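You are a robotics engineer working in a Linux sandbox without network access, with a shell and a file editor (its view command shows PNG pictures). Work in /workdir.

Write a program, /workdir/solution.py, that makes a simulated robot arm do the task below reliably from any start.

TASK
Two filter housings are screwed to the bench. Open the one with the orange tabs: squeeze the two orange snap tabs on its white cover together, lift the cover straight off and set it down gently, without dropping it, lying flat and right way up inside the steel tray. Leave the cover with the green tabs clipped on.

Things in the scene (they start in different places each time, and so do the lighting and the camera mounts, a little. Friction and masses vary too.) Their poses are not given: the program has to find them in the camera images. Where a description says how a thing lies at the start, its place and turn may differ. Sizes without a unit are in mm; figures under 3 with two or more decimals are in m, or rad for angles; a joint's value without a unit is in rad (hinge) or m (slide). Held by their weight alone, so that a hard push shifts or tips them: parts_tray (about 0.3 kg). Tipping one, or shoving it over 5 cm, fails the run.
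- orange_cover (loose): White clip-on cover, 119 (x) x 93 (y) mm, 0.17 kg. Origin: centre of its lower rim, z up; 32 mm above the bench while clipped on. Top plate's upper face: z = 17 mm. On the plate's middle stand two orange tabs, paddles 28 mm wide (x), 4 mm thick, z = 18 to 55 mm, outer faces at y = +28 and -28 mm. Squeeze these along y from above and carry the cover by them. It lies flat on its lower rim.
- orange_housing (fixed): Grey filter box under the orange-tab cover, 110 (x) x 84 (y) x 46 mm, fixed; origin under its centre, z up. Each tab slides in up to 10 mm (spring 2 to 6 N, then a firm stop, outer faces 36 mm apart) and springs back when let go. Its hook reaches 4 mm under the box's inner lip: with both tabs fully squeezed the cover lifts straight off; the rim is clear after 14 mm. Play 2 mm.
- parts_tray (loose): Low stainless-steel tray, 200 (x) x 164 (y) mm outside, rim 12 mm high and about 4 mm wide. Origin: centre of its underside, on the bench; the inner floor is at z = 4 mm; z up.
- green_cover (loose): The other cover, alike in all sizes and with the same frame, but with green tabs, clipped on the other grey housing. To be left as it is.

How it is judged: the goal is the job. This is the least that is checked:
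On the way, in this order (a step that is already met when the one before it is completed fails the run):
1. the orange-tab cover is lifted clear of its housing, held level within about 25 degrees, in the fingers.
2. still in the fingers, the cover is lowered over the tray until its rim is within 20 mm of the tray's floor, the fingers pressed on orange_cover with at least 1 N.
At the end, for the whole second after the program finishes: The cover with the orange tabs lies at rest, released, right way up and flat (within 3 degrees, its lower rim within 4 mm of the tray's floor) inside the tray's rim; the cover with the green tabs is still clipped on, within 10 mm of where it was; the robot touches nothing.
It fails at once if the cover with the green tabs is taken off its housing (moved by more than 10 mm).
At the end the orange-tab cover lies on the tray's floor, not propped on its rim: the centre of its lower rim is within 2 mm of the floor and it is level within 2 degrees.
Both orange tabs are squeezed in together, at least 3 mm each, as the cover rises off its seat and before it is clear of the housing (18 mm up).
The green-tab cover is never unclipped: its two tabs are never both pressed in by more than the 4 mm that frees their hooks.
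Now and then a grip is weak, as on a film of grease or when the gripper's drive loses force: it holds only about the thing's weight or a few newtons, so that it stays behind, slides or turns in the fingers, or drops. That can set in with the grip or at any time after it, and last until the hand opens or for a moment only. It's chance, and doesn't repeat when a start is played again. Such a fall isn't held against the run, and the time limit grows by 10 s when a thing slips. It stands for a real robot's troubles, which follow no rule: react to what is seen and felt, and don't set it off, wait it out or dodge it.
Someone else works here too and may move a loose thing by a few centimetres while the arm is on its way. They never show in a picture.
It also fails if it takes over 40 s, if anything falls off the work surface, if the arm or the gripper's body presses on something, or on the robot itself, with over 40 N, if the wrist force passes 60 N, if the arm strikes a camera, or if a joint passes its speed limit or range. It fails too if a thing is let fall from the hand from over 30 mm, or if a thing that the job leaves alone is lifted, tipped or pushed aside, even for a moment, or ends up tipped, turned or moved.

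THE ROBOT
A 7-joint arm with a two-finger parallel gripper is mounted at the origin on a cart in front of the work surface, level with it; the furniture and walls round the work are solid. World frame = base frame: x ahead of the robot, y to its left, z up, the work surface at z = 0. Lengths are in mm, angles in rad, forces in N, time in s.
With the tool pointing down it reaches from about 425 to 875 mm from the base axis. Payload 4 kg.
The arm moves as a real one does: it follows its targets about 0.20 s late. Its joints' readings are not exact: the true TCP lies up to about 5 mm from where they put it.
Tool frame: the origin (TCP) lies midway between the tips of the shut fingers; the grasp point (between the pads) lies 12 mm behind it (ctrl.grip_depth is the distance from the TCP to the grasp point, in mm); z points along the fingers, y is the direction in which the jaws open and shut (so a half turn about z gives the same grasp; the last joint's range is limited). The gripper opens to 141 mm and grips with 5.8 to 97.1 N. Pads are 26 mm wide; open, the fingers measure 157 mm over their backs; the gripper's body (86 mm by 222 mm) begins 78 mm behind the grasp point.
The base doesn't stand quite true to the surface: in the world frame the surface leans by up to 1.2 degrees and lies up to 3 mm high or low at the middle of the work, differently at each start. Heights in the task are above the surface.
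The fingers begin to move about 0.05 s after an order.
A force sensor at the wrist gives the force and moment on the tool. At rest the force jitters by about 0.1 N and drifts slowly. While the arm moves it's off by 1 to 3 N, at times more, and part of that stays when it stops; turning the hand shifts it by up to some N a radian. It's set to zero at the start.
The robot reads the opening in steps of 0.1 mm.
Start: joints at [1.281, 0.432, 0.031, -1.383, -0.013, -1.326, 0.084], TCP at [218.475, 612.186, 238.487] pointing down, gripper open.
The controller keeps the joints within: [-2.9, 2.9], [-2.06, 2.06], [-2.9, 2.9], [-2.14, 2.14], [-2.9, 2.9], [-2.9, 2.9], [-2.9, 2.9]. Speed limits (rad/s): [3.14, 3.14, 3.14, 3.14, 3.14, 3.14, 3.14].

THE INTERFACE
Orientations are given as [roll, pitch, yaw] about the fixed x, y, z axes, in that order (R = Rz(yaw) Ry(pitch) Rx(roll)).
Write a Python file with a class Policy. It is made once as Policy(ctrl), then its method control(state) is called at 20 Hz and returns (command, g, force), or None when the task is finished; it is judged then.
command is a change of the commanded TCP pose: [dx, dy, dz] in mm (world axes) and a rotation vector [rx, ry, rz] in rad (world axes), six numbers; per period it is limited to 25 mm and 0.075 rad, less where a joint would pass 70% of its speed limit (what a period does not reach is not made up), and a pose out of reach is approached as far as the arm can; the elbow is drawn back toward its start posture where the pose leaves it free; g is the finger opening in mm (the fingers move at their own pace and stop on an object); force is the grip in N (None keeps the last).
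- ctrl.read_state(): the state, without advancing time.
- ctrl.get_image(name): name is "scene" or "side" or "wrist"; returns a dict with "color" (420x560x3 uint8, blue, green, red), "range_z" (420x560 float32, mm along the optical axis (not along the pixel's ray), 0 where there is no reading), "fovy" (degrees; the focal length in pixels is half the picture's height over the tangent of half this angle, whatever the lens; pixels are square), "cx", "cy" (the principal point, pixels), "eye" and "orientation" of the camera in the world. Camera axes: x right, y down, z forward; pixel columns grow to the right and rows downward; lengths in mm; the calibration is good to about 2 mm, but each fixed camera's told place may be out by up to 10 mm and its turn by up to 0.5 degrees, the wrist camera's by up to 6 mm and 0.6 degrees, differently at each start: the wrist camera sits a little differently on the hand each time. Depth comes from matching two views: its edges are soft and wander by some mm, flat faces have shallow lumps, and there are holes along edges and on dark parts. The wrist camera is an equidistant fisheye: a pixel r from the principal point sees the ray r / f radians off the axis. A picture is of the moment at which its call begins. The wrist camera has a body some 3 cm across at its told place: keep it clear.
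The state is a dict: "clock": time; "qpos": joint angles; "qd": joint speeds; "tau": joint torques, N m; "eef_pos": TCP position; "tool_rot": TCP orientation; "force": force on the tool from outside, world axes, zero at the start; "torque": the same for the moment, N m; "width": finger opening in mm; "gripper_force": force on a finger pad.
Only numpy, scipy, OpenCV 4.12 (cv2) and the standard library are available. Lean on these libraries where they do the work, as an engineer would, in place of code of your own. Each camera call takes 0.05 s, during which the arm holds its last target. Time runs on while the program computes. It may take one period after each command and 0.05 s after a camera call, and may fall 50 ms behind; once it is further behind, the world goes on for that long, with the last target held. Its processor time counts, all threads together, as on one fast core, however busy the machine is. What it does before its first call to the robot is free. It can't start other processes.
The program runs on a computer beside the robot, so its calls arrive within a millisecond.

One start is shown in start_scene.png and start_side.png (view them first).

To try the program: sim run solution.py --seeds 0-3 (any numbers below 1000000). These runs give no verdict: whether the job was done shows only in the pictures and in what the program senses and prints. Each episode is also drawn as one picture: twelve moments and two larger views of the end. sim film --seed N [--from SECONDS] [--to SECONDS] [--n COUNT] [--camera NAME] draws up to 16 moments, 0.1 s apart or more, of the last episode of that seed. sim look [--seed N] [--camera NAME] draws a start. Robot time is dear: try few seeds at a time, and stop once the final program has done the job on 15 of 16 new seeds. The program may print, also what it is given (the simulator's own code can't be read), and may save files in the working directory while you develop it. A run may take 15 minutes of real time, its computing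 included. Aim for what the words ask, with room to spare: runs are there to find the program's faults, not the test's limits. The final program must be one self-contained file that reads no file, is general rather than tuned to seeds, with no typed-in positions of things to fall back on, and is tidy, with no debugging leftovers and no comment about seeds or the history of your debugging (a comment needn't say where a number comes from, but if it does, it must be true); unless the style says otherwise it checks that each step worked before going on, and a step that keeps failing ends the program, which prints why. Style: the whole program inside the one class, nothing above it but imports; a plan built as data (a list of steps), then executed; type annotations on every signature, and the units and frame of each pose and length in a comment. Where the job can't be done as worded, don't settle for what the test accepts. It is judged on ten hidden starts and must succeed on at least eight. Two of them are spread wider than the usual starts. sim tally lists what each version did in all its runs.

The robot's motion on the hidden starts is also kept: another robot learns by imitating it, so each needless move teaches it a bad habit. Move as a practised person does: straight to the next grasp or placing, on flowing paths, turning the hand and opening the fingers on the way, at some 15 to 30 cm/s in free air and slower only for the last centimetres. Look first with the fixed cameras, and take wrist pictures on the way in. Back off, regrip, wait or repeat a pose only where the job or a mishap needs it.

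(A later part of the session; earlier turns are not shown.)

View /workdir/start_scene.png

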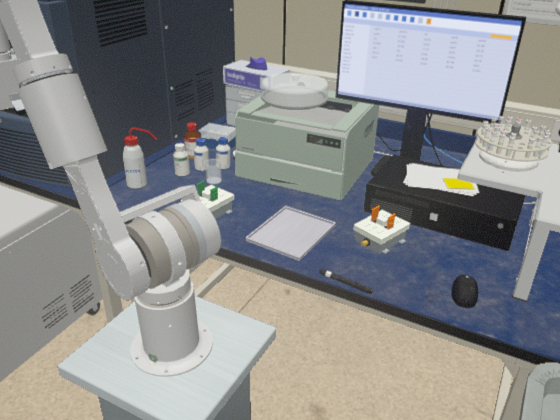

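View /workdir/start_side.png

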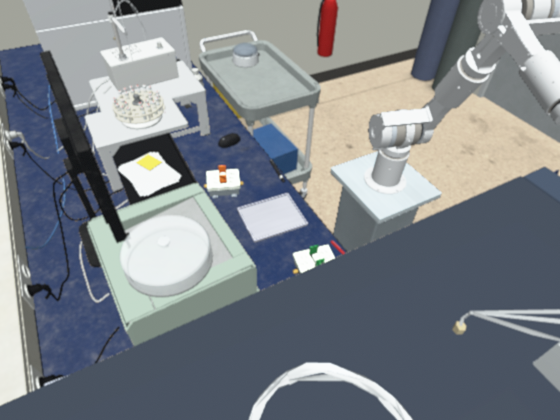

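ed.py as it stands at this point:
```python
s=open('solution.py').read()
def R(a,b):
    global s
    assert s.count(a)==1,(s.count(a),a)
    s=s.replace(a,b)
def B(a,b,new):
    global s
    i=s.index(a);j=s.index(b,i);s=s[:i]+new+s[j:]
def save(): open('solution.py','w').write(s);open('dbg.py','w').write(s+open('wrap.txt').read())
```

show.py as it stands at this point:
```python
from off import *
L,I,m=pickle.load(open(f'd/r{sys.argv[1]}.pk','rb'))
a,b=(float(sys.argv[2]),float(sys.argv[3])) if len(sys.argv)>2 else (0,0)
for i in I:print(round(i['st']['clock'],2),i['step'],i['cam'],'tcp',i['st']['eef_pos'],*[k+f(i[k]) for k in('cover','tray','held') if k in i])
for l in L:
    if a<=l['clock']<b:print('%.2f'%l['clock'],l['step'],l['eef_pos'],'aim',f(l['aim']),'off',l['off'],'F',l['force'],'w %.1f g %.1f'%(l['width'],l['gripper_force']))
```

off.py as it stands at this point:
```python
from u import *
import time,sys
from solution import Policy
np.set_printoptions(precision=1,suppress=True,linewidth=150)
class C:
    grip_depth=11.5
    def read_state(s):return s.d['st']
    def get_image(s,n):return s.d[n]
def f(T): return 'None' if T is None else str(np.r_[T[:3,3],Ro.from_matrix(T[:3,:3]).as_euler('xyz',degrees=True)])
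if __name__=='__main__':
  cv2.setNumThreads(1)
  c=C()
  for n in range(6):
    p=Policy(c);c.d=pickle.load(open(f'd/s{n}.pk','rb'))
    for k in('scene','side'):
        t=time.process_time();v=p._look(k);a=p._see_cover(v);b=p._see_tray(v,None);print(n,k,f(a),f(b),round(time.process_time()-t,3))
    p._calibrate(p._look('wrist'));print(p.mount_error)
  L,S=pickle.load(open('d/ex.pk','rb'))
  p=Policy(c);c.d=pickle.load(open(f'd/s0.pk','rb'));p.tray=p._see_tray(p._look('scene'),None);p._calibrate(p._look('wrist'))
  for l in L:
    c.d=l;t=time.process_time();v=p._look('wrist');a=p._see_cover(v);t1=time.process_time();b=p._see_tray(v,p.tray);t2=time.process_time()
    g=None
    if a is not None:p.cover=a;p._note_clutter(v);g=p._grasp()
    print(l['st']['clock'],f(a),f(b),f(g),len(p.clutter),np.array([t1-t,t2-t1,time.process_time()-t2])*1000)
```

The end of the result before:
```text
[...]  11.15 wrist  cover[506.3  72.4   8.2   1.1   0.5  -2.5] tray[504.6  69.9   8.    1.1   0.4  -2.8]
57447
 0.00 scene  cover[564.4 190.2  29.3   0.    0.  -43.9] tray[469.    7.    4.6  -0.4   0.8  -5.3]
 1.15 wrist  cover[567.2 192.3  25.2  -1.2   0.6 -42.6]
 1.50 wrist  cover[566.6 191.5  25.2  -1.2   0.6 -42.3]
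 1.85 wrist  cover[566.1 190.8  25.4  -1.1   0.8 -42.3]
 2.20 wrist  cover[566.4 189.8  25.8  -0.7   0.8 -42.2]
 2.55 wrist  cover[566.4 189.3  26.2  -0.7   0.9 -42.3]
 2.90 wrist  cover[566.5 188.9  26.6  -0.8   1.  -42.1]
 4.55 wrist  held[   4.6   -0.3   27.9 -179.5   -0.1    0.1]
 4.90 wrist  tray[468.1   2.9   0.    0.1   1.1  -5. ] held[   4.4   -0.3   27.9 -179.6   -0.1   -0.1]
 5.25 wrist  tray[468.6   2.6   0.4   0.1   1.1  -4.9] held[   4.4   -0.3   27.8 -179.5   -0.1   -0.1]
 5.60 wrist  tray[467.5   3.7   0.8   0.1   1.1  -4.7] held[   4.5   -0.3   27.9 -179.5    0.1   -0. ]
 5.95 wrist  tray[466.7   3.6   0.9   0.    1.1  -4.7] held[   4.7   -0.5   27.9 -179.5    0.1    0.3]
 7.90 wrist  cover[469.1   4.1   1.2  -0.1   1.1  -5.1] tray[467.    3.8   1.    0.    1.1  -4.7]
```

```bash
cd /workdir; python3 - <<'E'
from ed import *
B("    def _find_cover","    def _reach",'''    def _find_cover(self) -> Action:
        """Makes sure that the cover's place is known and the open fingers can get to it."""
        def spotted() -> Optional[str]:
            return "spotted" if self._picture_due() and self._spot_cover(self._look("wrist")) else None

        if self.cover is None:
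            # Hidden from the fixed cameras: swing halfway round to the tray, looking from the wrist.
            here, tray = self.aim[:2, 3], self.tray[:2, 3]  # mm, world frame
            radius = (np.linalg.norm(here) + np.linalg.norm(tray)) / 2
            x, y = (here + tray) * radius / np.linalg.norm(here + tray)
            lookout = self._pose([x, y, self.aim[2, 3]], [np.pi, 0, np.arctan2(tray[1], tray[0])])
            if (yield from self._travel(lambda: lookout, spotted)) == "spotted":
                return None
        elif self.parked:
            return None
        else:
            # After a mishap: open and look, and go straight back in if nothing is in the way.
            self.opening = self.OPEN
            yield from self._hold(1.0, lambda: self.state["width"] > self.OPEN - 10)
            if self._spot_cover(self._look("wrist")):
                tip = self._into(self.cover, self.aim[:3, 3])  # mm, cover frame
                square = abs(self.aim[:3, 1] @ self.cover[:3, 1]) > np.cos(0.1)
                if tip[2] > self.TAB_TOP_Z + 10 or (square and abs(tip[0]) < 12 and abs(tip[1]) < 7):
                    return None
            # Otherwise look down from above the place where the cover was last known to be.
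            yield from self._slide(self.UP * 30.0, 2 * self.LIFT_SPEED, stop=False)
            lookout = self.aim.copy()
            lookout[:3, 3] = *self.cover[:2, 3], max(self.aim[2, 3] + 10.0, self.tray[2, 3] + 140.0)
            yield from self._travel(lambda: lookout, lambda: None)
        if any(self._spot_cover(self._look(camera)) for camera in ("wrist", "scene", "side")):
            return None
        return "no upright orange-tab cover is in sight"

''')
R("    PINCH_Z =","    TAB_TOP_Z = 55.0\n    PINCH_Z =")
R('''                view = self._look("wrist")
                self._spot_cover(view)
                self._note_clutter(view)
                goal = target()

        problem = yield from self._travel(
            lambda: goal, steer, axis=self.cover[:3, 2], straight=32.0, arch=95.0)
''','''                self._spot_cover(self._look("wrist"))
                goal = target()

        axis = self.cover[:3, 2]  # world frame
        straight = float(np.clip((self.aim[:3, 3] - goal[:3, 3]) @ axis, 0.0, 32.0))  # mm
        problem = yield from self._travel(lambda: goal, steer, axis, straight, arch=95.0)
''')
R('''        cover = self._see_cover(view)
        if cover is None:
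            return False
''','''        cover = self._see_cover(view)
        if view.close:
            self._note_clutter(view)
        if cover is None:
            return False
''')
R('''        """Takes the cover's pose from the picture, if it shows there."""''','''        """Takes the cover's pose from the picture, if it shows there, and notes the clutter."""''')
R('''        near = np.minimum(*(np.linalg.norm(points[:, :2] - pose[:2, 3], axis=1)
                            for pose in (self.cover, self.tray))) < 240
        cells = np.round(np.vstack([self.clutter, points[near & ~own]]) / 4.0)  # 4 mm grid
''','''        cells = np.round(np.vstack([self.clutter, points[~own]]) / 4.0)  # 4 mm grid
''')
R("        tall = view.valid & (roughness < 8) & (view.points[..., 2] > self.tray[2, 3] + 100)\n","        height = view.points[..., 2] - self.tray[2, 3]  # mm above the tray's floor\n        tall = view.valid & (roughness < 8) & (height > 100) & (height < 300)\n")
R('''            if self._empty():
                return "the cover dropped"
''','''            if self._empty():
                return "the cover dropped"
            if abs(self.state["width"] - self.SQUEEZED) < 3:
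                self.cover = self._tool() @ self.held
''')
R('''        if problem and not self._empty():
            yield from self._slide(-self.UP * 80.0, 1.5 * self.TOUCH_SPEED, self._feeler(4.0))
        return problem
''','''        if problem and not self._empty():
            if self._height_over_tray() < 12.0 and self._inside_tray(self.cover):
                return None  # it met the floor a little early
            # Blocked: put it down here, so that the fingers can open.
            yield from self._slide(-self.UP * 80.0, 1.5 * self.TOUCH_SPEED, self._feeler(4.0))
        return problem
''')
B("    def _set_down","    def _release",'''    def _set_down(self) -> Action:
        """Lowers the cover until the tray is felt to bear it."""
        felt = yield from self._slide(-self.UP * 25.0, self.TOUCH_SPEED, self._feeler(3.0))
        if felt:
            # Take back the travel that the arm has not made yet.
            yield self._order(self._shifted(self.UP * self.TOUCH_SPEED * self.LAG))
        if self._empty():
            return "the cover dropped"
        if not felt or self._height_over_tray() > 15.0:
            return "the tray's floor was not felt where it should be"
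        return None

''')
B("        lying = np.linalg.inv","        yield from self._hold(self.PERIOD)",'''        if not self._inside_tray(cover) or cover[:3, 2] @ self.tray[:3, 2] < np.cos(0.05):
            return "the cover does not lie flat inside the rim"
''')
R('''        yield from self._hold(self.PERIOD)
        return None
''','''        yield from self._hold(0.5, lambda: self._tracking_error() < 10.0)
        return None
''')
B("    def _feeler","    def _check_hold",'''    def _height_over_tray(self) -> float:
        """Height (mm) of the gripped cover's rim in the tray's frame."""
        return float(self._into(self.tray, (self._tool() @ self.held)[:3, 3])[2])

    def _inside_tray(self, cover: Array) -> bool:
        """Whether a cover at this pose is within the tray's rim, seen from above."""
        local = np.linalg.inv(self.tray) @ cover  # tray frame
        extent = np.abs(local[:2, 3]) + np.abs(local[:2, :2]) @ self.COVER_HALF  # mm
        return bool(np.all(extent < self.TRAY_HALF - self.TRAY_WALL))

    def _feeler(self, limit: float) -> Callable[[], Optional[str]]:
        """A watcher for an upward force that jumps by `limit` N, or stands at twice that."""
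        recent: deque[float] = deque(maxlen=8)

        def feel() -> Optional[str]:
            recent.append(self.state["force"][2] - self.rest_force[2])
            borne = recent[-1] - np.median(recent) > limit or recent[-1] > 2 * limit
            return "touched" if borne else None

        return feel

''')
save()
E
sim run dbg.py --seeds 10-15 | cut -c1-400
```

```text
seed 10: ran (9.37 s, 0.07 s of it while the program computed)
  peaks (forces smoothed over 0.04 s; joint_speed as a share of its limit): {'wrist_N': 9.31, 'joint_speed': 0.19}
  printed:
    Done: the orange-tab cover lies in the tray.
    log 59708 mount [-2.9, -2.8, 0.0] [(0.0, 'survey'), (0.15, 'find cover'), (0.5, 'reach'), (2.95, 'squeeze'), (3.4, 'lift'), (4.0, 'carry'), (6.5, 'set down'), (6.95, 'release'), (7.95, 'inspect')]
seed 11: ran (9.35 s)
  peaks (forces smoothed over 0.04 s; joint_speed as a share of its limit): {'wrist_N': 10.06, 'joint_speed': 0.39}
  printed:
    Done: the orange-tab cover lies in the tray.
    log 61357 mount [-4.2, 3.0, 0.0] [(0.0, 'survey'), (0.15, 'find cover'), (1.2, 'reach'), (3.3, 'squeeze'), (3.75, 'lift'), (4.35, 'carry'), (6.55, 'set down'), (7.0, 'release'), (8.0, 'inspect')]
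seed 12: ran (10.9 s, 0.05 s of it while the program computed)
  peaks (forces smoothed over 0.04 s; joint_speed as a share of its limit): {'wrist_N': 9.3, 'joint_speed': 0.18}
  printed:
    Done: the orange-tab cover lies in the tray.
    log 58930 mount [2.2, 0.5, 0.0] [(0.0, 'survey'), (0.1, 'find cover'), (0.1, 'reach'), (4.85, 'squeeze'), (5.3, 'lift'), (5.9, 'carry'), (8.0, 'set down'), (8.5, 'release'), (9.5, 'inspect')]
seed 13: ran (10.92 s, 0.22 s of it while the program computed)
  peaks (forces smoothed over 0.04 s; joint_speed as a share of its limit): {'wrist_N': 15.14, 'joint_speed': 0.18}; upsets: ['parts_tray was moved 32 mm at 2.4 s']
  printed:
    Done: the orange-tab cover lies in the tray.
    log 58178 mount [0.5, 4.2, 0.0] [(0.0, 'survey'), (0.17, 'find cover'), (0.17, 'reach'), (4.92, 'squeeze'), (5.37, 'lift'), (5.97, 'carry'), (7.97, 'set down'), (8.47, 'release'), (9.47, 'inspect')]
seed 14: ran (11.65 s)
  peaks (forces smoothed over 0.04 s; joint_speed as a share of its limit): {'wrist_N': 10.73, 'joint_speed': 0.27}
  printed:
    Done: the orange-tab cover lies in the tray.
    log 59663 mount [-2.0, 2.3, 0.0] [(0.0, 'survey'), (0.15, 'find cover'), (0.15, 'reach'), (5.2, 'squeeze'), (5.65, 'lift'), (6.25, 'carry'), (8.8, 'set down'), (9.3, 'release'), (10.3, 'inspect')]
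seed 15: ran (9.45 s, 0.05 s of it while the program computed)
  peaks (forces smoothed over 0.04 s; joint_speed as a share of its limit): {'wrist_N': 11.32, 'joint_speed': 0.3}
  printed:
    Done: the orange-tab cover lies in the tray.
    log 61700 mount [1.0, -4.5, 0.0] [(0.0, 'survey'), (0.2, 'find cover'), (0.55, 'reach'), (3.1, 'squeeze'), (3.55, 'lift'), (4.15, 'carry'), (6.6, 'set down'), (7.1, 'release'), (8.1, 'inspect')]
seed 10 drawn, picture: /workdir/pics/film_18_10.png
seed 11 drawn, picture: /workdir/pics/film_18_11.png
seed 12 drawn, picture: /workdir/pics/film_18_12.png
seed 13 drawn, picture: /workdir/pics/film_18_13.png
seed 14 drawn, picture: /workdir/pics/film_18_14.png
seed 15 drawn, picture: /workdir/pics/film_18_15.png
6 run
```

```bash
cd /workdir; for k in 59708 61700 61357 58178; do python3 show.py $k | cut -c1-150| grep -v "carry"; done; python3 show.py 59708 0 3.1 | grep aim | cut -c1-130 | awk 'NR%3==0'
```

View /workdir/pics/film_18_10.png

```text
0.0 survey scene tcp [213.6 614.9 238.1] coverNone tray[494.4 -40.5   9.1   0.6   0.5  -6.7]
0.05 survey side tcp [213.4 614.9 238.1] coverNone
0.1 survey wrist tcp [213.9 614.8 238.2]
0.45 find cover wrist tcp [220.1 600.5 239.9] cover[479.4 359.4  30.5  -3.1   1.6 -15.1]
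0.8 reach wrist tcp [256.9 542.  237.2] cover[479.8 358.9  29.    0.    1.3 -14.9]
1.15 reach wrist tcp [317.8 483.9 223.7] cover[479.8 358.6  29.4  -0.1   1.4 -15.1]
1.5 reach wrist tcp [383.2 433.6 201.1] cover[480.6 357.8  29.9   0.3   1.4 -15. ]
1.85 reach wrist tcp [441.1 392.8 166.3] cover[480.9 357.   30.5   0.5   1.2 -14.9]
2.2 reach wrist tcp [478.5 364.4 125.4] cover[481.6 356.6  30.8   0.6   1.3 -15.1]
3.95 lift wrist tcp [481.4 354.6  79.2] held[   0.5   -0.4   28.5 -179.6    0.2    0. ]
7.95 inspect wrist tcp [480.5 -43.7  89.2] cover[480.  -42.5   0.4   1.    1.1  -5.5] tray[479.3 -43.1   0.1   0.8   1.1  -5.7]
0.0 survey scene tcp [217.6 611.2 236.2] coverNone tray[520.8  -7.7  -6.4   1.1  -0.4   0.2]
0.1 survey side tcp [217.6 611.2 236.2] coverNone
0.15 survey wrist tcp [217.6 611.2 236.2]
0.5 find cover wrist tcp [218.9 599.2 238.2] cover[442.4 377.9  36.2  -0.5   0.1 -38.4]
0.85 reach wrist tcp [251.6 545.8 236.9] cover[441.2 377.4  35.   -0.2   0.7 -38.2]
1.2 reach wrist tcp [298.  494.7 226. ] cover[441.4 377.9  34.5   0.1   1.  -38.2]
1.55 reach wrist tcp [347.7 450.7 209.9] cover[441.7 378.8  34.9   0.    1.2 -38.3]
1.9 reach wrist tcp [393.6 414.7 181.6] cover[442.6 379.4  35.5   0.6   1.3 -38.3]
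2.25 reach wrist tcp [431.7 386.9 141.7] cover[443.6 379.5  36.2   0.7   1.2 -38.4]
2.6 reach wrist tcp [445.6 377.1 100.2] cover[444.1 378.9  36.3   0.9   1.3 -38.1]
4.1 lift wrist tcp [443.5 376.4  85.3] held[   0.5   -0.2   28.1 -179.5   -0.3    0.2]
8.1 inspect wrist tcp [509.7  -4.   91.1] cover[508.8  -2.8   3.2   1.4   0.7   1.2] tray[509.1  -2.7   2.7   1.3   0.5   1. ]
0.0 survey scene tcp [218.1 611.  233.1] coverNone tray[528.5 -38.2  -5.3  -0.6  -0.4   5.5]
0.05 survey side tcp [218.1 611.  233. ] coverNone
0.1 survey wrist tcp [218.1 611.  233. ]
0.45 find cover wrist tcp [221.1 598.3 235.3] coverNone
0.8 find cover wrist tcp [255.8 541.2 238. ] coverNone
1.15 find cover wrist tcp [316.8 477.2 238.1] cover[470.6 269.7  24.6  -0.4  -0.8 -45.3]
1.5 reach wrist tcp [374.2 423.5 235.4] cover[470.3 269.3  23.8  -0.4  -0.9 -45.2]
1.85 reach wrist tcp [419.4 362.9 213.4] cover[469.6 268.9  23.3  -0.8  -0.7 -45.1]
2.2 reach wrist tcp [452.4 306.3 170.9] cover[469.  269.1  22.8  -0.5  -0.5 -45.3]
2.55 reach wrist tcp [466.2 276.4 120.7] cover[469.2 269.6  22.8  -0.6  -0.1 -45. ]
4.3 lift wrist tcp [467.5 268.5  71.3] held[   0.1   -0.    28.9 -179.7   -0.6    0.2]
8.0 inspect wrist tcp [532.2 -37.2  87. ] cover[532.  -38.1  -2.2  -0.7  -0.1   5.9] tray[532.  -38.   -2.6  -0.7  -0.1   5.9]
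0.0 survey scene tcp [213.9 612.6 236.2] cover[ 564.7 -203.3   36.3    0.     0.    -4.4] tray[495.1  70.7   9.2   0.3   0.4   5.1]
0.12 survey wrist tcp [214.2 612.4 236.2]
2.12 reach wrist tcp [369.7 232.5 234.1] coverNone
2.47 reach wrist tcp [401.  160.2 231.3] cover[ 570.9 -191.2   32.9   -0.3    0.4   -3. ]
2.82 reach wrist tcp [434.8  77.9 222.5] cover[ 570.7 -191.7   32.5   -0.3    0.4   -3.1]
3.17 reach wrist tcp [471.3   3.4 202. ] cover[ 570.9 -192.2   32.    -0.1    0.5   -2.4]
3.52 reach wrist tcp [507.4 -70.5 172.9] cover[ 571.2 -192.6   31.6    0.1    0.4   -2.6]
3.87 reach wrist tcp [ 539.  -135.4  142.8] cover[ 571.2 -193.4   31.3    0.2    0.5   -2.7]
4.22 reach wrist tcp [ 560.4 -182.9  114.4] cover[ 571.2 -194.    31.1    0.3    0.6   -2.7]
5.92 lift wrist tcp [ 569.4 -194.    79.9] held[  -0.    -0.4   28.6 -179.7    0.1    0. ]
9.47 inspect wrist tcp [475.4  47.   93.6] cover[475.6  47.1   6.2   0.2   0.6   5. ] tray[474.7  46.6   5.9   0.3   0.6   6. ]
0.25 find cover [213.6 614.8 238.5] aim [ 222.5  596.2  238.5 -179.7   -0.1   67. ] off [  8.9 -18.6   0. ] F [-0.8  0.4 -1.3] w 1
0.40 find cover [218.1 606.2 240.2] aim [ 233.5  571.6  238.5 -179.7   -0.1   61.1] off [ 15.5 -34.6  -1.7] F [-0.6  0.4  0.2] w 1
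0.60 reach [229.4 579.9 239.7] aim [ 262.3  532.3  235.1 -180.     0.4   51.6] off [ 32.9 -47.6  -4.6] F [-1.5  0.8  0.5] w 89.8 g
0.75 reach [248.9 551.8 238.3] aim [288.6 506.2 229.5 179.7   0.7  43.7] off [ 39.7 -45.6  -8.8] F [0.8 0.3 0. ] w 82.3 g 0.0
0.95 reach [280.6 515.3 232.7] aim [324.9 474.9 219.3 179.8   0.8  34.2] off [ 44.3 -40.4 -13.5] F [ 0.3 -0.1 -0.5] w 82.0 g 0.0
1.10 reach [307.9 491.9 225.6] aim [353.3 452.6 209.3 179.9   0.8  26.2] off [ 45.5 -39.2 -16.3] F [ 0.7  0.2 -0.8] w 82.0 g 0.0
1.30 reach [345.5 461.5 217.2] aim [390.5 425.1 193.2 179.9   1.   16.5] off [ 45.  -36.4 -24. ] F [1.3 0.3 1.3] w 82.0 g 0.0
1.45 reach [373.2 441.  205.5] aim [417.2 406.1 178.6 179.9   1.1   8.7] off [ 44.  -34.9 -26.8] F [ 0.3 -0.2  0.1] w 82.0 g 0.0
1.65 reach [409.8 413.8 188.2] aim [ 447.2  385.2  157.3 -179.9    1.2   -0.1] off [ 37.4 -28.6 -30.9] F [0.  0.5 0.6] w 82.0 g 0.
1.80 reach [433.3 398.2 171.9] aim [ 464.3  373.3  140.1 -179.8    1.3   -6.2] off [ 31.  -24.9 -31.8] F [0.4 0.8 0.7] w 82.0 g 0.
2.00 reach [460.4 378.2 150.6] aim [ 478.9  362.3  115.7 -179.5    1.2  -13. ] off [ 18.5 -16.  -34.9] F [0.2 0.6 0.4] w 82.0 g 0.
2.15 reach [475.1 367.3 131.7] aim [ 482.6  358.5   98.2 -179.5    1.2  -14.5] off [  7.6  -8.7 -33.5] F [1.7 0.4 0.1] w 82.0 g 0.
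2.35 reach [483.9 357.9 107.4] aim [ 483.   356.9   79.4 -179.4    1.3  -15. ] off [ -0.9  -1.  -28. ] F [ 1.3 -0.3  0.5] w 82.0 g
2.50 reach [483.7 357.1  89.4] aim [ 482.6  356.5   69.8 -179.4    1.3  -15. ] off [ -1.1  -0.6 -19.6] F [1.1 0.6 0.1] w 82.0 g 0.
2.65 reach [481.  359.4  76.3] aim [ 482.3  356.2   63.7 -179.4    1.3  -15.1] off [  1.3  -3.1 -12.6] F [ 0.9  0.4 -0.6] w 82.0 g
2.80 reach [480.6 358.9  67.8] aim [ 482.2  356.1   60.9 -179.4    1.3  -15.1] off [ 1.6 -2.8 -6.9] F [ 0.6  0.7 -0.4] w 82.0 g 0.
2.95 squeeze [481.5 357.2  63.1] aim [ 482.2  356.1   60.3 -179.4    1.3  -15.1] off [ 0.6 -1.1 -2.7] F [ 0.6  0.8 -0.2] w 82.0 g
```

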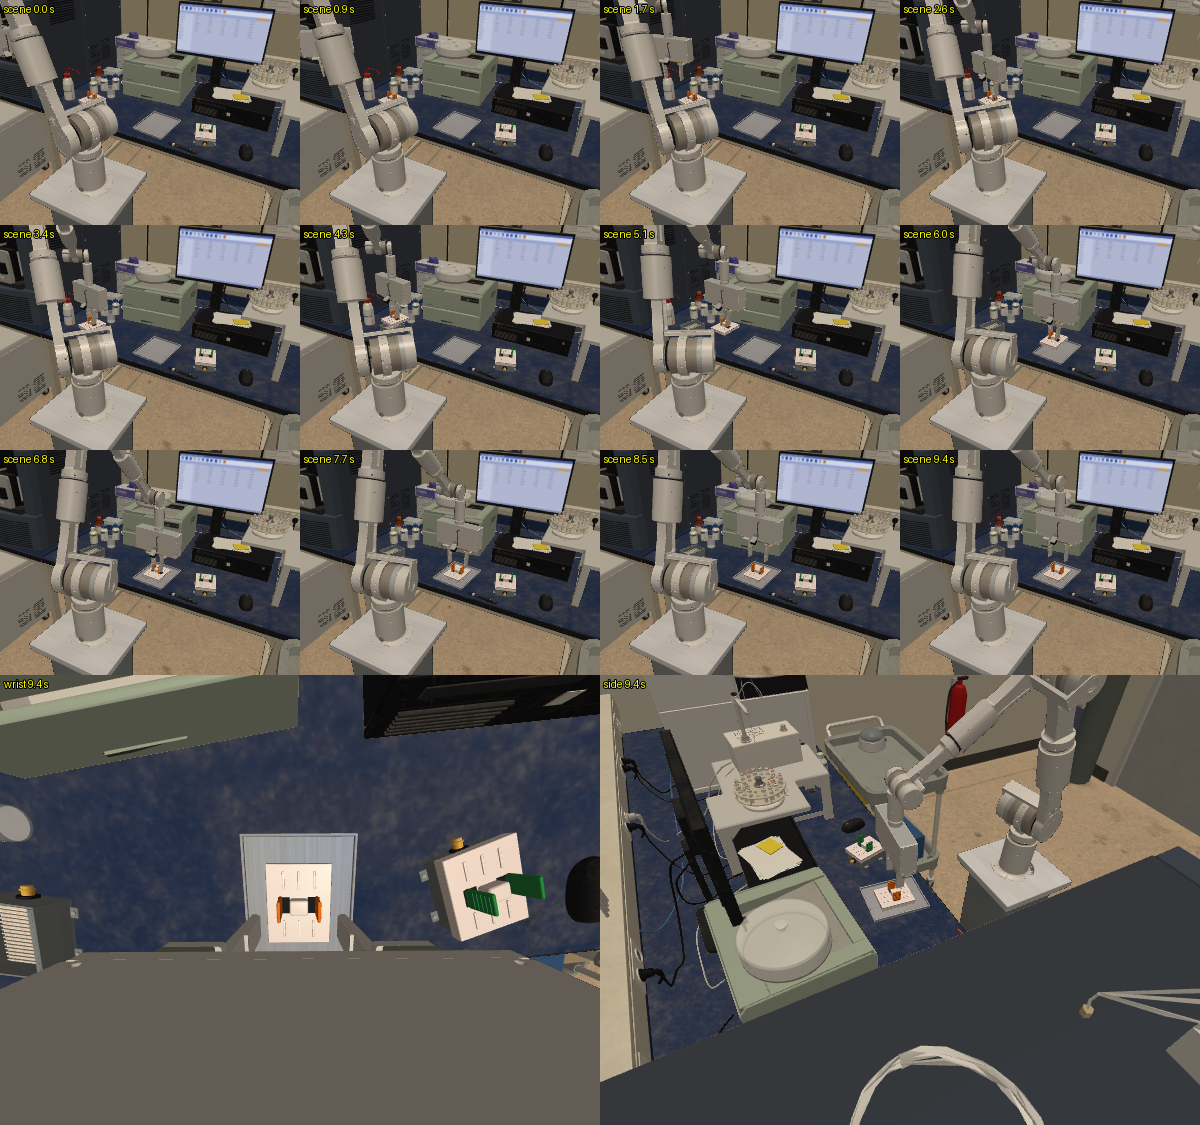

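```bash
cd /workdir; cat > marg.py <<'E'
from off import *
import glob
c=C()
for fn in (['d/r%s.pk'%k for k in sys.argv[1:]] or sorted(glob.glob('d/r*.pk'))):
    L,I,m=pickle.load(open(fn,'rb'));p=Policy(c);p.mount_error=m
    p.tray=[i['tray'] for i in I if i.get('tray') is not None][0]
    for i in I:
        if i['cam']=='wrist' and i['step'] in('reach','find cover','survey','carry'):c.d=i;p._note_clutter(p._look('wrist'))
    R=[]
    for l in L:
        T=p._pose(l['eef_pos'],l['tool_rot']);R.append(p._box_distance(p._into(T,p.clutter)-p.BODY_CENTRE,p.BODY_HALF).min())
    R=np.array(R);t=np.array([l['clock'] for l in L]);j=np.where(t>1,R,999).argmin()
    i=I[-1];c.d=i;v=p._look('wrist');o=''
    if i.get('cover') is not None:
        q=p._into(i['cover'],v.points);pl=(abs(q[...,0])<55)&(abs(q[...,1])<42)&(abs(q[...,2]-17)<2)&(abs(q[...,0])>20)
        tb=(abs(q[...,0])<12)&(abs(abs(q[...,1])-26)<4)&(q[...,2]>35)&(q[...,2]<57);hsv=cv2.cvtColor(i['wrist']['color'],cv2.COLOR_BGR2HSV)
        tr=(abs(q[...,0])<90)&(abs(q[...,1])<72)&(abs(q[...,2])<2);be=(abs(q[...,1])>100)&(abs(q[...,2]+4)<3)
        o=f'plate S {np.median(v.saturation[pl])} W {np.median(v.whiteness[pl])} tab {np.median(hsv[tb],0)} tray {np.median(v.whiteness[tr])} bench {np.percentile(v.whiteness[be],[25,99])}'
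    g=[l for l in L if l['step']=='squeeze'][0]
    print(fn[3:8],'room %.0f (start %.0f) at %.1f'%(R[j],R[t<=1].min(),t[j]),f(g['aim']),o)
E
python3 marg.py; ls pics/look_* | wc -l
```

```text
56365 room 105 (start 30) at 8.7 [ 472.2 -153.8   60.8 -178.9    0.4   69.2] plate S 20.0 W 204.0 tab [ 13. 172. 212.] tray 174.0 bench [54. 85.]
57447 room 17 (start 30) at 3.1 [565.8 190.1  56.1 179.3   0.9 -42.1] plate S 6.0 W 214.0 tab [ 13. 166. 198.] tray 155.0 bench [44. 71.]
58178 room 90 (start 25) at 5.1 [ 571.5 -194.2   60.6 -179.7    0.6   -2.7] plate S 2.0 W 215.0 tab [ 13. 166. 200.] tray 171.0 bench [45. 71.]
58930 room 44 (start 33) at 6.4 [ 579.5 -200.    67.7 -179.6   -0.4  -33.3] plate S 1.0 W 217.0 tab [ 15. 212. 206.] tray 170.0 bench [44. 68.]
59392 room 9 (start 21) at 2.8 [ 472.9  369.    69.  -178.9   -9.2   -5.3] plate S 5.0 W 214.0 tab [ 15. 208. 206.] tray 185.0 bench [51. 80.]
59663 room 89 (start 23) at 8.7 [ 515.7 -270.9   63.   179.9   -0.3   35.9] plate S 13.0 W 208.0 tab [ 12.  143.5 188. ] tray 161.0 bench [49. 77.]
59708 room 9 (start 28) at 2.8 [ 482.2  356.1   60.3 -179.4    1.3  -15.1] plate S 18.0 W 211.0 tab [ 14. 213. 208.] tray 169.0 bench [50. 80.]
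60278 room 42 (start 21) at 1.3 [ 570.2  245.8   60.3 -179.4    0.4  -28.5] plate S 9.0 W 212.0 tab [ 14. 214. 199.] tray 173.0 bench [49. 79.]
60415 room 126 (start 36) at 1.1 [ 476.4 -274.9   57.1 -179.6   -1.    20.6] plate S 12.0 W 216.0 tab [ 14. 212. 205.] tray 179.0 bench [50. 78.]
61357 room 52 (start 28) at 1.4 [469.4 269.8  52.3 179.4  -0.2 -45. ] plate S 13.0 W 211.0 tab [ 14.  213.  202.5] tray 191.0 bench [52. 84.]
61700 room 11 (start 36) at 3.0 [ 444.3  378.1   65.8 -179.2    1.3  -38.1] plate S 4.0 W 215.0 tab [ 12. 149. 202.] tray 169.0 bench [45. 70.]
29
```

```bash
cd /workdir; python3 - <<'E'
from ed import *
R("if room > 12.0:","if room > 17.0:")
save()
E
cat > fault.txt <<'E'

P2=Policy
class Policy(P2):
    t0=None
    def control(s,st):
        r=super().control(st)
        if r is not None and s.step==STEP and s.t0 is None: s.t0=st['clock']+DELAY
        if r is not None and s.t0 is not None and s.t0<=st['clock']<s.t0+.3: r=(r[0],62,r[2])
        return r
E
mk(){ (cat dbg.py; echo "STEP='$2';DELAY=$3"; cat fault.txt) > $1; }
mk fa.py carry 0.3; mk fb.py carry 0.65; mk fc.py lift 0.2
sim run fa.py --seeds 2-2 | cut -c1-600; sim run fb.py --seeds 4-4| cut -c1-600; sim run fc.py --seeds 11-11| cut -c1-600
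```

```text
seed 2: ran (12.86 s, 0.06 s of it while the program computed)
  peaks (forces smoothed over 0.04 s; joint_speed as a share of its limit): {'wrist_N': 14.48, 'joint_speed': 0.26}; upsets: ['parts_tray was moved 19 mm at 5.0 s']
  printed:
    5.4 s, carry: the cover dropped
    Done: the orange-tab cover lies in the tray.
    log 60278 mount [-4.1, 2.0, 0.0] [(0.0, 'survey'), (0.1, 'find cover'), (0.1, 'reach'), (3.45, 'squeeze'), (3.9, 'lift'), (4.5, 'carry'), (5.4, 'find cover'), (5.95, 'reach'), (7.4, 'squeeze'), (7.85, 'lift'), (8.45, 'carry'), (10.0, 'set down'), (10.45, 'release'), (11.45, 'inspect')]
seed 2 drawn, picture: /workdir/pics/film_19_2.png
1 run
seed 4: ran (13.82 s, 0.07 s of it while the program computed)
  peaks (forces smoothed over 0.04 s; joint_speed as a share of its limit): {'wrist_N': 11.44, 'joint_speed': 0.32}
  printed:
    6.0 s, carry: the cover dropped
    Done: the orange-tab cover lies in the tray.
    log 57447 mount [1.8, 1.0, 0.0] [(0.0, 'survey'), (0.1, 'find cover'), (0.1, 'reach'), (3.65, 'squeeze'), (4.1, 'lift'), (4.7, 'carry'), (6.0, 'find cover'), (7.85, 'reach'), (9.15, 'squeeze'), (9.6, 'lift'), (10.2, 'carry'), (10.95, 'set down'), (11.4, 'release'), (12.4, 'inspect')]
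seed 4 drawn, picture: /workdir/pics/film_20_4.png
1 run
seed 11: ran (11.26 s, 0.06 s of it while the program computed)
  peaks (forces smoothed over 0.04 s; joint_speed as a share of its limit): {'wrist_N': 18.17, 'joint_speed': 0.39}
  printed:
    4.6 s, lift: the tabs sprang back
    Done: the orange-tab cover lies in the tray.
    log 61357 mount [-4.2, 3.0, 0.0] [(0.0, 'survey'), (0.15, 'find cover'), (1.2, 'reach'), (3.3, 'squeeze'), (3.75, 'lift'), (4.6, 'find cover'), (5.05, 'reach'), (5.15, 'squeeze'), (5.6, 'lift'), (6.2, 'carry'), (8.4, 'set down'), (8.85, 'release'), (9.85, 'inspect')]
seed 11 drawn, picture: /workdir/pics/film_21_11.png
1 run
```

```bash
cd /workdir; python3 show.py 60278 | tail -n +9| cut -c1-170; python3 show.py 57447 | tail -n +9| cut -c1-170;  python3 show.py 61357 3.7 6.2| tail -n +9| cut -c1-170; sim film --seed 2 --from 4.6 --to 9 --n 12 --camera wrist;  sim film --seed 4 --from 5.2 --to 10 --n 12 --camera wrist
```

```text
2.65 reach wrist tcp [557.5 254.  121.3] cover[570.  245.9  30.7   0.4   0.7 -28.7]
4.45 lift wrist tcp [569.3 244.6  79.7] held[   1.    -0.1   27.9 -179.4   -0.2    0.1]
4.8 carry wrist tcp [569.5 225.6 101.2] tray[531.9  12.3  -0.1   0.7   0.2  -1.6] held[   1.    -0.2   27.9 -179.5   -0.2    0.1]
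5.15 carry wrist tcp [557.4 148.7 103.7] tray[548.8   3.9  -0.3   0.7   0.2  -1.8] held[  50.8  -27.6   51.5 -152.4   -4.8    8.9]
5.9 find cover wrist tcp [531.4  61.5  95.8] cover[549.6 153.   -0.3   3.1   0.5 -25.7]
6.25 reach wrist tcp [532.2  74.4  96.1] cover[549.7 153.2  -0.2   2.9   0.5 -25.8]
6.6 reach wrist tcp [542.9 126.   91.2] cover[549.6 153.8  -0.    3.3   0.6 -26.2]
6.95 reach wrist tcp [549.9 149.9  59.7] cover[549.7 153.7   0.1   3.2   0.6 -26.1]
8.4 lift wrist tcp [546.7 149.9  47.8] held[   0.5    0.1   30.1 -180.    -0.4    0. ]
8.75 carry wrist tcp [548.6 131.7  72.5] tray[548.4   4.1  -0.1   0.8   0.2  -1.6] held[   0.4    0.3   30.2 -180.    -0.3   -0.2]
9.1 carry wrist tcp [552.5  67.8  84.3] tray[548.3   3.6  -0.2   0.7   0.1  -1.8] held[   0.7    0.1   30.2 -180.    -0.4   -0. ]
9.45 carry wrist tcp [552.3  15.4  75.1] tray[548.8   3.8  -0.1   0.7   0.1  -1.9] held[   0.7    0.2   30.2 -179.9   -0.3    0. ]
11.45 inspect wrist tcp [549.4   3.4  90.5] cover[550.    3.9   0.    0.8   0.2  -1.7] tray[548.9   3.9  -0.3   0.7   0.1  -2.1]
2.8 reach wrist tcp [557.1 201.5 118.5] cover[566.8 188.7  26.3  -0.6   0.8 -42.3]
4.65 lift wrist tcp [567.5 187.4  75.7] held[  -2.3   -0.2   27.4 -179.8   -5.    -0.3]
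5.0 carry wrist tcp [561.9 171.2  97.6] tray[468.5   2.2   0.    0.1   1.1  -5. ] held[  -2.4   -0.2   27.5 -179.6   -4.8   -0.1]
5.35 carry wrist tcp [525.9 103.1 100.1] tray[469.2   2.    0.5   0.    1.2  -4.6] held[  -2.4   -0.2   27.3 -179.7   -5.1   -0.1]
5.7 carry wrist tcp [496.3  45.3  87. ] tray[467.2   3.7   0.8  -0.1   1.1  -4.8] held[ -4.5   0.1  42.  179.9  -5.1  -0.2]
6.5 find cover wrist tcp [469.8   2.6  62.5] cover[485.7  22.2   0.8  -0.2   1.  -11.5]
7.8 find cover wrist tcp [484.5  22.2 138.4] cover[485.7  22.5   0.6  -0.2   1.2 -11.2]
8.15 reach wrist tcp [486.8  23.9 126.5] cover[485.8  22.6   0.7  -0.1   1.1 -11.4]
8.5 reach wrist tcp [489.9  22.5  79.2] cover[485.9  22.4   0.9  -0.2   1.2 -11.3]
10.15 lift wrist tcp [487.   23.3  49.2] held[   0.4   -0.2   30.4 -179.7    0.    -0.2]
10.5 carry wrist tcp [477.9  13.2  61.3] tray[467.    3.4   0.9   0.    1.1  -4.7] held[   0.4   -0.1   30.4 -179.8    0.     0. ]
12.4 inspect wrist tcp [468.1   3.8  91.1] cover[467.4   3.5   1.2  -0.    1.1  -5.3] tray[466.8   3.8   0.9  -0.    1.1  -4.8]
2.2 reach wrist tcp [452.4 306.3 170.9] cover[469.  269.1  22.8  -0.5  -0.5 -45.3]
2.55 reach wrist tcp [466.2 276.4 120.7] cover[469.2 269.6  22.8  -0.6  -0.1 -45. ]
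5.0 find cover wrist tcp [469.8 270.3  53.8] cover[470.4 270.5  23.1  -0.6  -0.  -45.1]
6.15 lift wrist tcp [469.7 270.1  71.6] held[  -0.5    0.1   29.6 -179.8   -0.4   -0.1]
6.5 carry wrist tcp [476.1 254.7  92.5] tray[532.4 -40.5  -2.3  -0.6   0.3   6. ] held[  -0.5    0.2   29.6 -179.8   -0.4   -0.2]
6.85 carry wrist tcp [491.2 176.9  97.6] tray[533.4 -40.5  -2.1  -0.6   0.2   6.1] held[  -0.6    0.1   29.5 -179.8   -0.4   -0. ]
7.2 carry wrist tcp [507.8  94.5  93.3] tray[533.  -39.6  -2.1  -0.7   0.1   6.2] held[  -0.6    0.    29.5 -179.8   -0.4    0.1]
7.55 carry wrist tcp [522.3  26.   85.2] tray[532.  -39.   -2.2  -0.7   0.1   6.3] held[  -0.5    0.1   29.6 -179.9   -0.3   -0. ]
7.9 carry wrist tcp [531.5 -23.1  68.4] tray[532.1 -38.1  -2.5  -0.7  -0.1   5.9] held[  -0.7    0.    29.5 -179.8   -0.5    0.2]
9.85 inspect wrist tcp [532.3 -37.3  87.4] cover[532.  -37.7  -2.3  -0.6  -0.    6.2] tray[532.2 -37.8  -2.6  -0.7  -0.1   5.9]
3.70 squeeze [469.3 269.7  51.4] aim [469.4 269.8  52.3 179.4  -0.2 -45. ] off [0.1 0.2 1. ] F [-1.1  1.4  6.5] w 38.6 g 5.8
3.75 lift [469.5 269.8  51.8] aim [469.4 269.8  53.8 179.4  -0.2 -45. ] off [-0.1  0.   2. ] F [-0.5  1.9  3.8] w 34.2 g 29.9
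3.80 lift [469.5 269.8  51.8] aim [469.4 269.9  56.8 179.4  -0.2 -45. ] off [-0.1  0.   5.1] F [-0.7  1.3  9.3] w 34.3 g 29.9
3.85 lift [469.5 269.8  51.8] aim [469.4 269.9  59.8 179.4  -0.2 -45. ] off [-0.1  0.1  8. ] F [-0.2  1.4  6.3] w 34.2 g 30.0
3.90 lift [469.5 269.8  51.9] aim [469.4 269.9  62.8 179.4  -0.2 -45. ] off [-0.1  0.1 10.9] F [-0.3  1.3  0.8] w 34.2 g 29.9
3.95 lift [469.6 269.8  52.3] aim [469.4 270.   65.8 179.4  -0.2 -45. ] off [-0.1  0.1 13.5] F [-0.4  1.  -3.1] w 34.0 g 29.9
4.00 lift [469.2 269.7  53.9] aim [469.5 270.   68.8 179.4  -0.2 -45. ] off [ 0.3  0.3 14.9] F [ 0.2  1.3 -2.3] w 34.0 g 29.9
4.05 lift [468.4 269.1  56.1] aim [469.5 270.   71.8 179.4  -0.2 -45. ] off [ 1.1  0.9 15.7] F [-0.5  1.1 -2.3] w 37.3 g 5.5
4.10 lift [467.8 268.7  58.6] aim [469.5 270.   74.8 179.4  -0.2 -45. ] off [ 1.7  1.3 16.3] F [-0.4  0.3 -2.7] w 42.9 g 3.1
4.15 lift [468.2 269.3  61.7] aim [469.5 270.   73.3 179.4  -0.2 -45. ] off [ 1.2  0.8 11.6] F [ 1.1  2.8 -2.6] w 49.6 g 0.7
4.20 lift [467.7 268.8  65. ] aim [469.5 270.   70.3 179.4  -0.2 -45. ] off [1.8 1.2 5.3] F [-1.3  0.9 -0.9] w 56.4 g 0.0
4.25 lift [467.6 268.4  68. ] aim [469.4 270.   67.3 179.4  -0.2 -45. ] off [ 1.8  1.6 -0.7] F [-0.9  1.  -0.1] w 60.1 g 0.0
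4.30 lift [468.1 268.7  69.8] aim [469.4 269.9  64.3 179.4  -0.2 -45. ] off [ 1.4  1.3 -5.5] F [-0.8  1.  -0.2] w 61.3 g 0.0
4.35 lift [468.7 269.2  70.1] aim [469.4 269.9  61.3 179.4  -0.2 -45. ] off [ 0.7  0.7 -8.8] F [-0.3  0.7 -0.2] w 58.6 g 0.0
4.40 lift [469.2 269.7  69.7] aim [469.4 269.9  58.3 179.4  -0.2 -45. ] off [  0.2   0.1 -11.4] F [-0.6  0.7 -0.6] w 53.1 g 0.0
4.45 lift [469.4 270.2  69.4] aim [469.4 269.9  55.3 179.4  -0.2 -45. ] off [ -0.   -0.4 -14.1] F [-0.8  1.2 -1.1] w 46.6 g 4.2
4.50 lift [470.3 271.   68.1] aim [469.4 269.8  53.2 179.4  -0.2 -45. ] off [ -0.9  -1.1 -14.9] F [-0.7  0.7 -1.3] w 39.8 g 5.5
4.55 lift [470.3 270.9  65.9] aim [469.4 269.8  52.3 179.4  -0.2 -45. ] off [ -1.   -1.  -13.6] F [-0.8  0.8 -2.3] w 33.0 g 30.5
4.60 find cover [470.1 270.7  63. ] aim [469.4 269.8  52.3 179.4  -0.2 -45. ] off [ -0.7  -0.9 -10.7] F [-0.6  2.6  6.3] w 33.4 g 29.5
4.65 find cover [470.2 270.8  62.4] aim [469.4 269.8  52.3 179.4  -0.2 -45. ] off [ -0.8  -1.  -10.1] F [-5.6 -1.  22.5] w 33.7 g 29.1
4.70 find cover [470.8 271.6  60.8] aim [469.4 269.8  52.3 179.4  -0.2 -45. ] off [-1.5 -1.7 -8.5] F [-0.8  0.5 10.7] w 37.0 g 5.6
4.75 find cover [471.1 271.9  58.9] aim [469.4 269.8  52.3 179.4  -0.2 -45. ] off [-1.8 -2.1 -6.6] F [-0.5  1.4  7.8] w 42.6 g 4.4
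4.80 find cover [470.9 271.4  57.6] aim [469.4 269.8  52.3 179.4  -0.2 -45. ] off [-1.5 -1.6 -5.3] F [-1.2  1.4  6.2] w 49.1 g 3.1
4.85 find cover [470.7 271.   56.5] aim [469.4 269.8  52.3 179.4  -0.2 -45. ] off [-1.3 -1.1 -4.2] F [-0.7  1.5  3.3] w 56.1 g 1.7
4.90 find cover [470.5 270.6  55.3] aim [469.4 269.8  52.3 179.4  -0.2 -45. ] off [-1.2 -0.7 -3. ] F [-0.5  0.9 -0.8] w 63.0 g 0.0
4.95 find cover [470.  270.5  54.5] aim [469.4 269.8  52.3 179.4  -0.2 -45. ] off [-0.7 -0.6 -2.2] F [-0.5  0.9 -0.6] w 70.2 g 0.0
5.00 reach [469.8 270.3  53.8] aim [470.5 270.7  52.8 179.4  -0.1 -45. ] off [ 0.8  0.4 -1. ] F [-0.6  0.6 -0.4] w 77.0 g 0.0
5.10 reach [469.6 270.1  53.1] aim [470.6 270.7  52.6 179.4  -0.1 -45. ] off [ 1.   0.7 -0.4] F [-0.8  0.8 -0.3] w 81.4 g 0.0
5.15 squeeze [469.5 270.1  52.9] aim [470.6 270.7  52.6 179.4  -0.1 -45. ] off [ 1.   0.7 -0.3] F [-0.9  0.9 -0.2] w 81.8 g 0.0
5.20 squeeze [469.8 270.2  52.8] aim [470.6 270.7  52.6 179.4  -0.1 -45. ] off [ 0.8  0.5 -0.1] F [-0.5  1.  -0.3] w 82.0 g 0.0
5.25 squeeze [470.1 270.4  52.6] aim [470.6 270.7  52.6 179.4  -0.1 -45. ] off [0.5 0.4 0. ] F [-0.5  0.8 -0.2] w 78.9 g 0.0
5.30 squeeze [470.4 270.5  52.4] aim [470.6 270.7  52.6 179.4  -0.1 -45. ] off [0.2 0.2 0.3] F [-0.6  0.9 -0.4] w 73.3 g 0.0
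5.35 squeeze [470.7 270.7  52.3] aim [470.6 270.7  52.6 179.4  -0.1 -45. ] off [-0.1  0.1  0.4] F [-0.6  1.  -0.2] w 66.6 g 0.0
5.40 squeeze [470.9 270.8  52.1] aim [470.6 270.7  52.6 179.4  -0.1 -45. ] off [-0.3 -0.1  0.5] F [-0.5  0.9 -0.2] w 59.6 g 0.0
5.45 squeeze [470.9 270.8  52.1] aim [470.6 270.7  52.6 179.4  -0.1 -45. ] off [-0.3 -0.1  0.5] F [-0.9  0.9  1.7] w 52.7 g 3.0
5.50 squeeze [471.  270.8  52.1] aim [470.6 270.7  52.6 179.4  -0.1 -45. ] off [-0.4 -0.1  0.6] F [-0.8  1.5  4.8] w 45.6 g 4.4
5.55 squeeze [470.9 270.8  52.1] aim [470.6 270.7  52.6 179.4  -0.1 -45. ] off [-0.4 -0.1  0.6] F [-1.1  1.5  7.3] w 38.6 g 5.8
5.60 lift [471.1 270.9  52.4] aim [470.6 270.8  54.1 179.4  -0.1 -45. ] off [-0.5 -0.1  1.7] F [-0.3  2.1  8.9] w 34.2 g 30.2
5.65 lift [471.  270.9  52.3] aim [470.6 270.8  57.1 179.4  -0.1 -45. ] off [-0.4 -0.1  4.8] F [-1.1  1.2 15.5] w 34.3 g 29.9
5.70 lift [471.1 270.9  52.4] aim [470.6 270.8  60.1 179.4  -0.1 -45. ] off [-0.4 -0.1  7.7] F [-1.   1.1 12.1] w 34.2 g 30.1
5.75 lift [471.1 270.9  52.5] aim [470.7 270.8  63.1 179.4  -0.1 -45. ] off [-0.4 -0.1 10.6] F [-0.6  0.9  6.4] w 34.2 g 30.0
5.80 lift [471.1 270.9  52.7] aim [470.7 270.8  66.1 179.4  -0.1 -45. ] off [-0.4 -0.1 13.5] F [-0.7  0.8 -2.5] w 34.0 g 30.0
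5.85 lift [470.4 270.4  53.6] aim [470.7 270.9  69.1 179.4  -0.1 -45. ] off [ 0.3  0.5 15.5] F [-0.3  0.4 -2.7] w 34.0 g 29.9
5.90 lift [469.3 269.9  55.6] aim [470.7 270.9  72.1 179.4  -0.1 -45. ] off [ 1.5  1.  16.6] F [-0.3  1.1 -2.2] w 34.0 g 29.9
5.95 lift [468.5 269.4  58. ] aim [470.7 270.9  75.1 179.4  -0.1 -45. ] off [ 2.2  1.6 17.1] F [-0.4  0.9 -3.2] w 34.0 g 30.0
6.00 lift [468.7 269.5  61.2] aim [470.8 270.9  78.1 179.4  -0.1 -45. ] off [ 2.1  1.5 16.9] F [-0.4  0.9 -2.6] w 34.0 g 29.9
6.05 lift [468.9 269.5  64.6] aim [470.8 270.9  81.1 179.4  -0.1 -45. ] off [ 1.9  1.4 16.5] F [-0.7  0.5 -2.5] w 34.0 g 29.9
6.10 lift [469.3 269.8  68.1] aim [470.8 271.   82.6 179.4  -0.1 -45. ] off [ 1.5  1.2 14.5] F [-0.9  0.8 -1.8] w 34.0 g 29.9
6.15 carry [469.7 270.1  71.6] aim [472.5 262.2  89.6 179.4  -0.2 -43.1] off [ 2.8 -8.  18. ] F [-0.3  1.  -1.7] w 34.0 g 29.9
picture: /workdir/pics/part_1_2.png
picture: /workdir/pics/part_2_4.png
```

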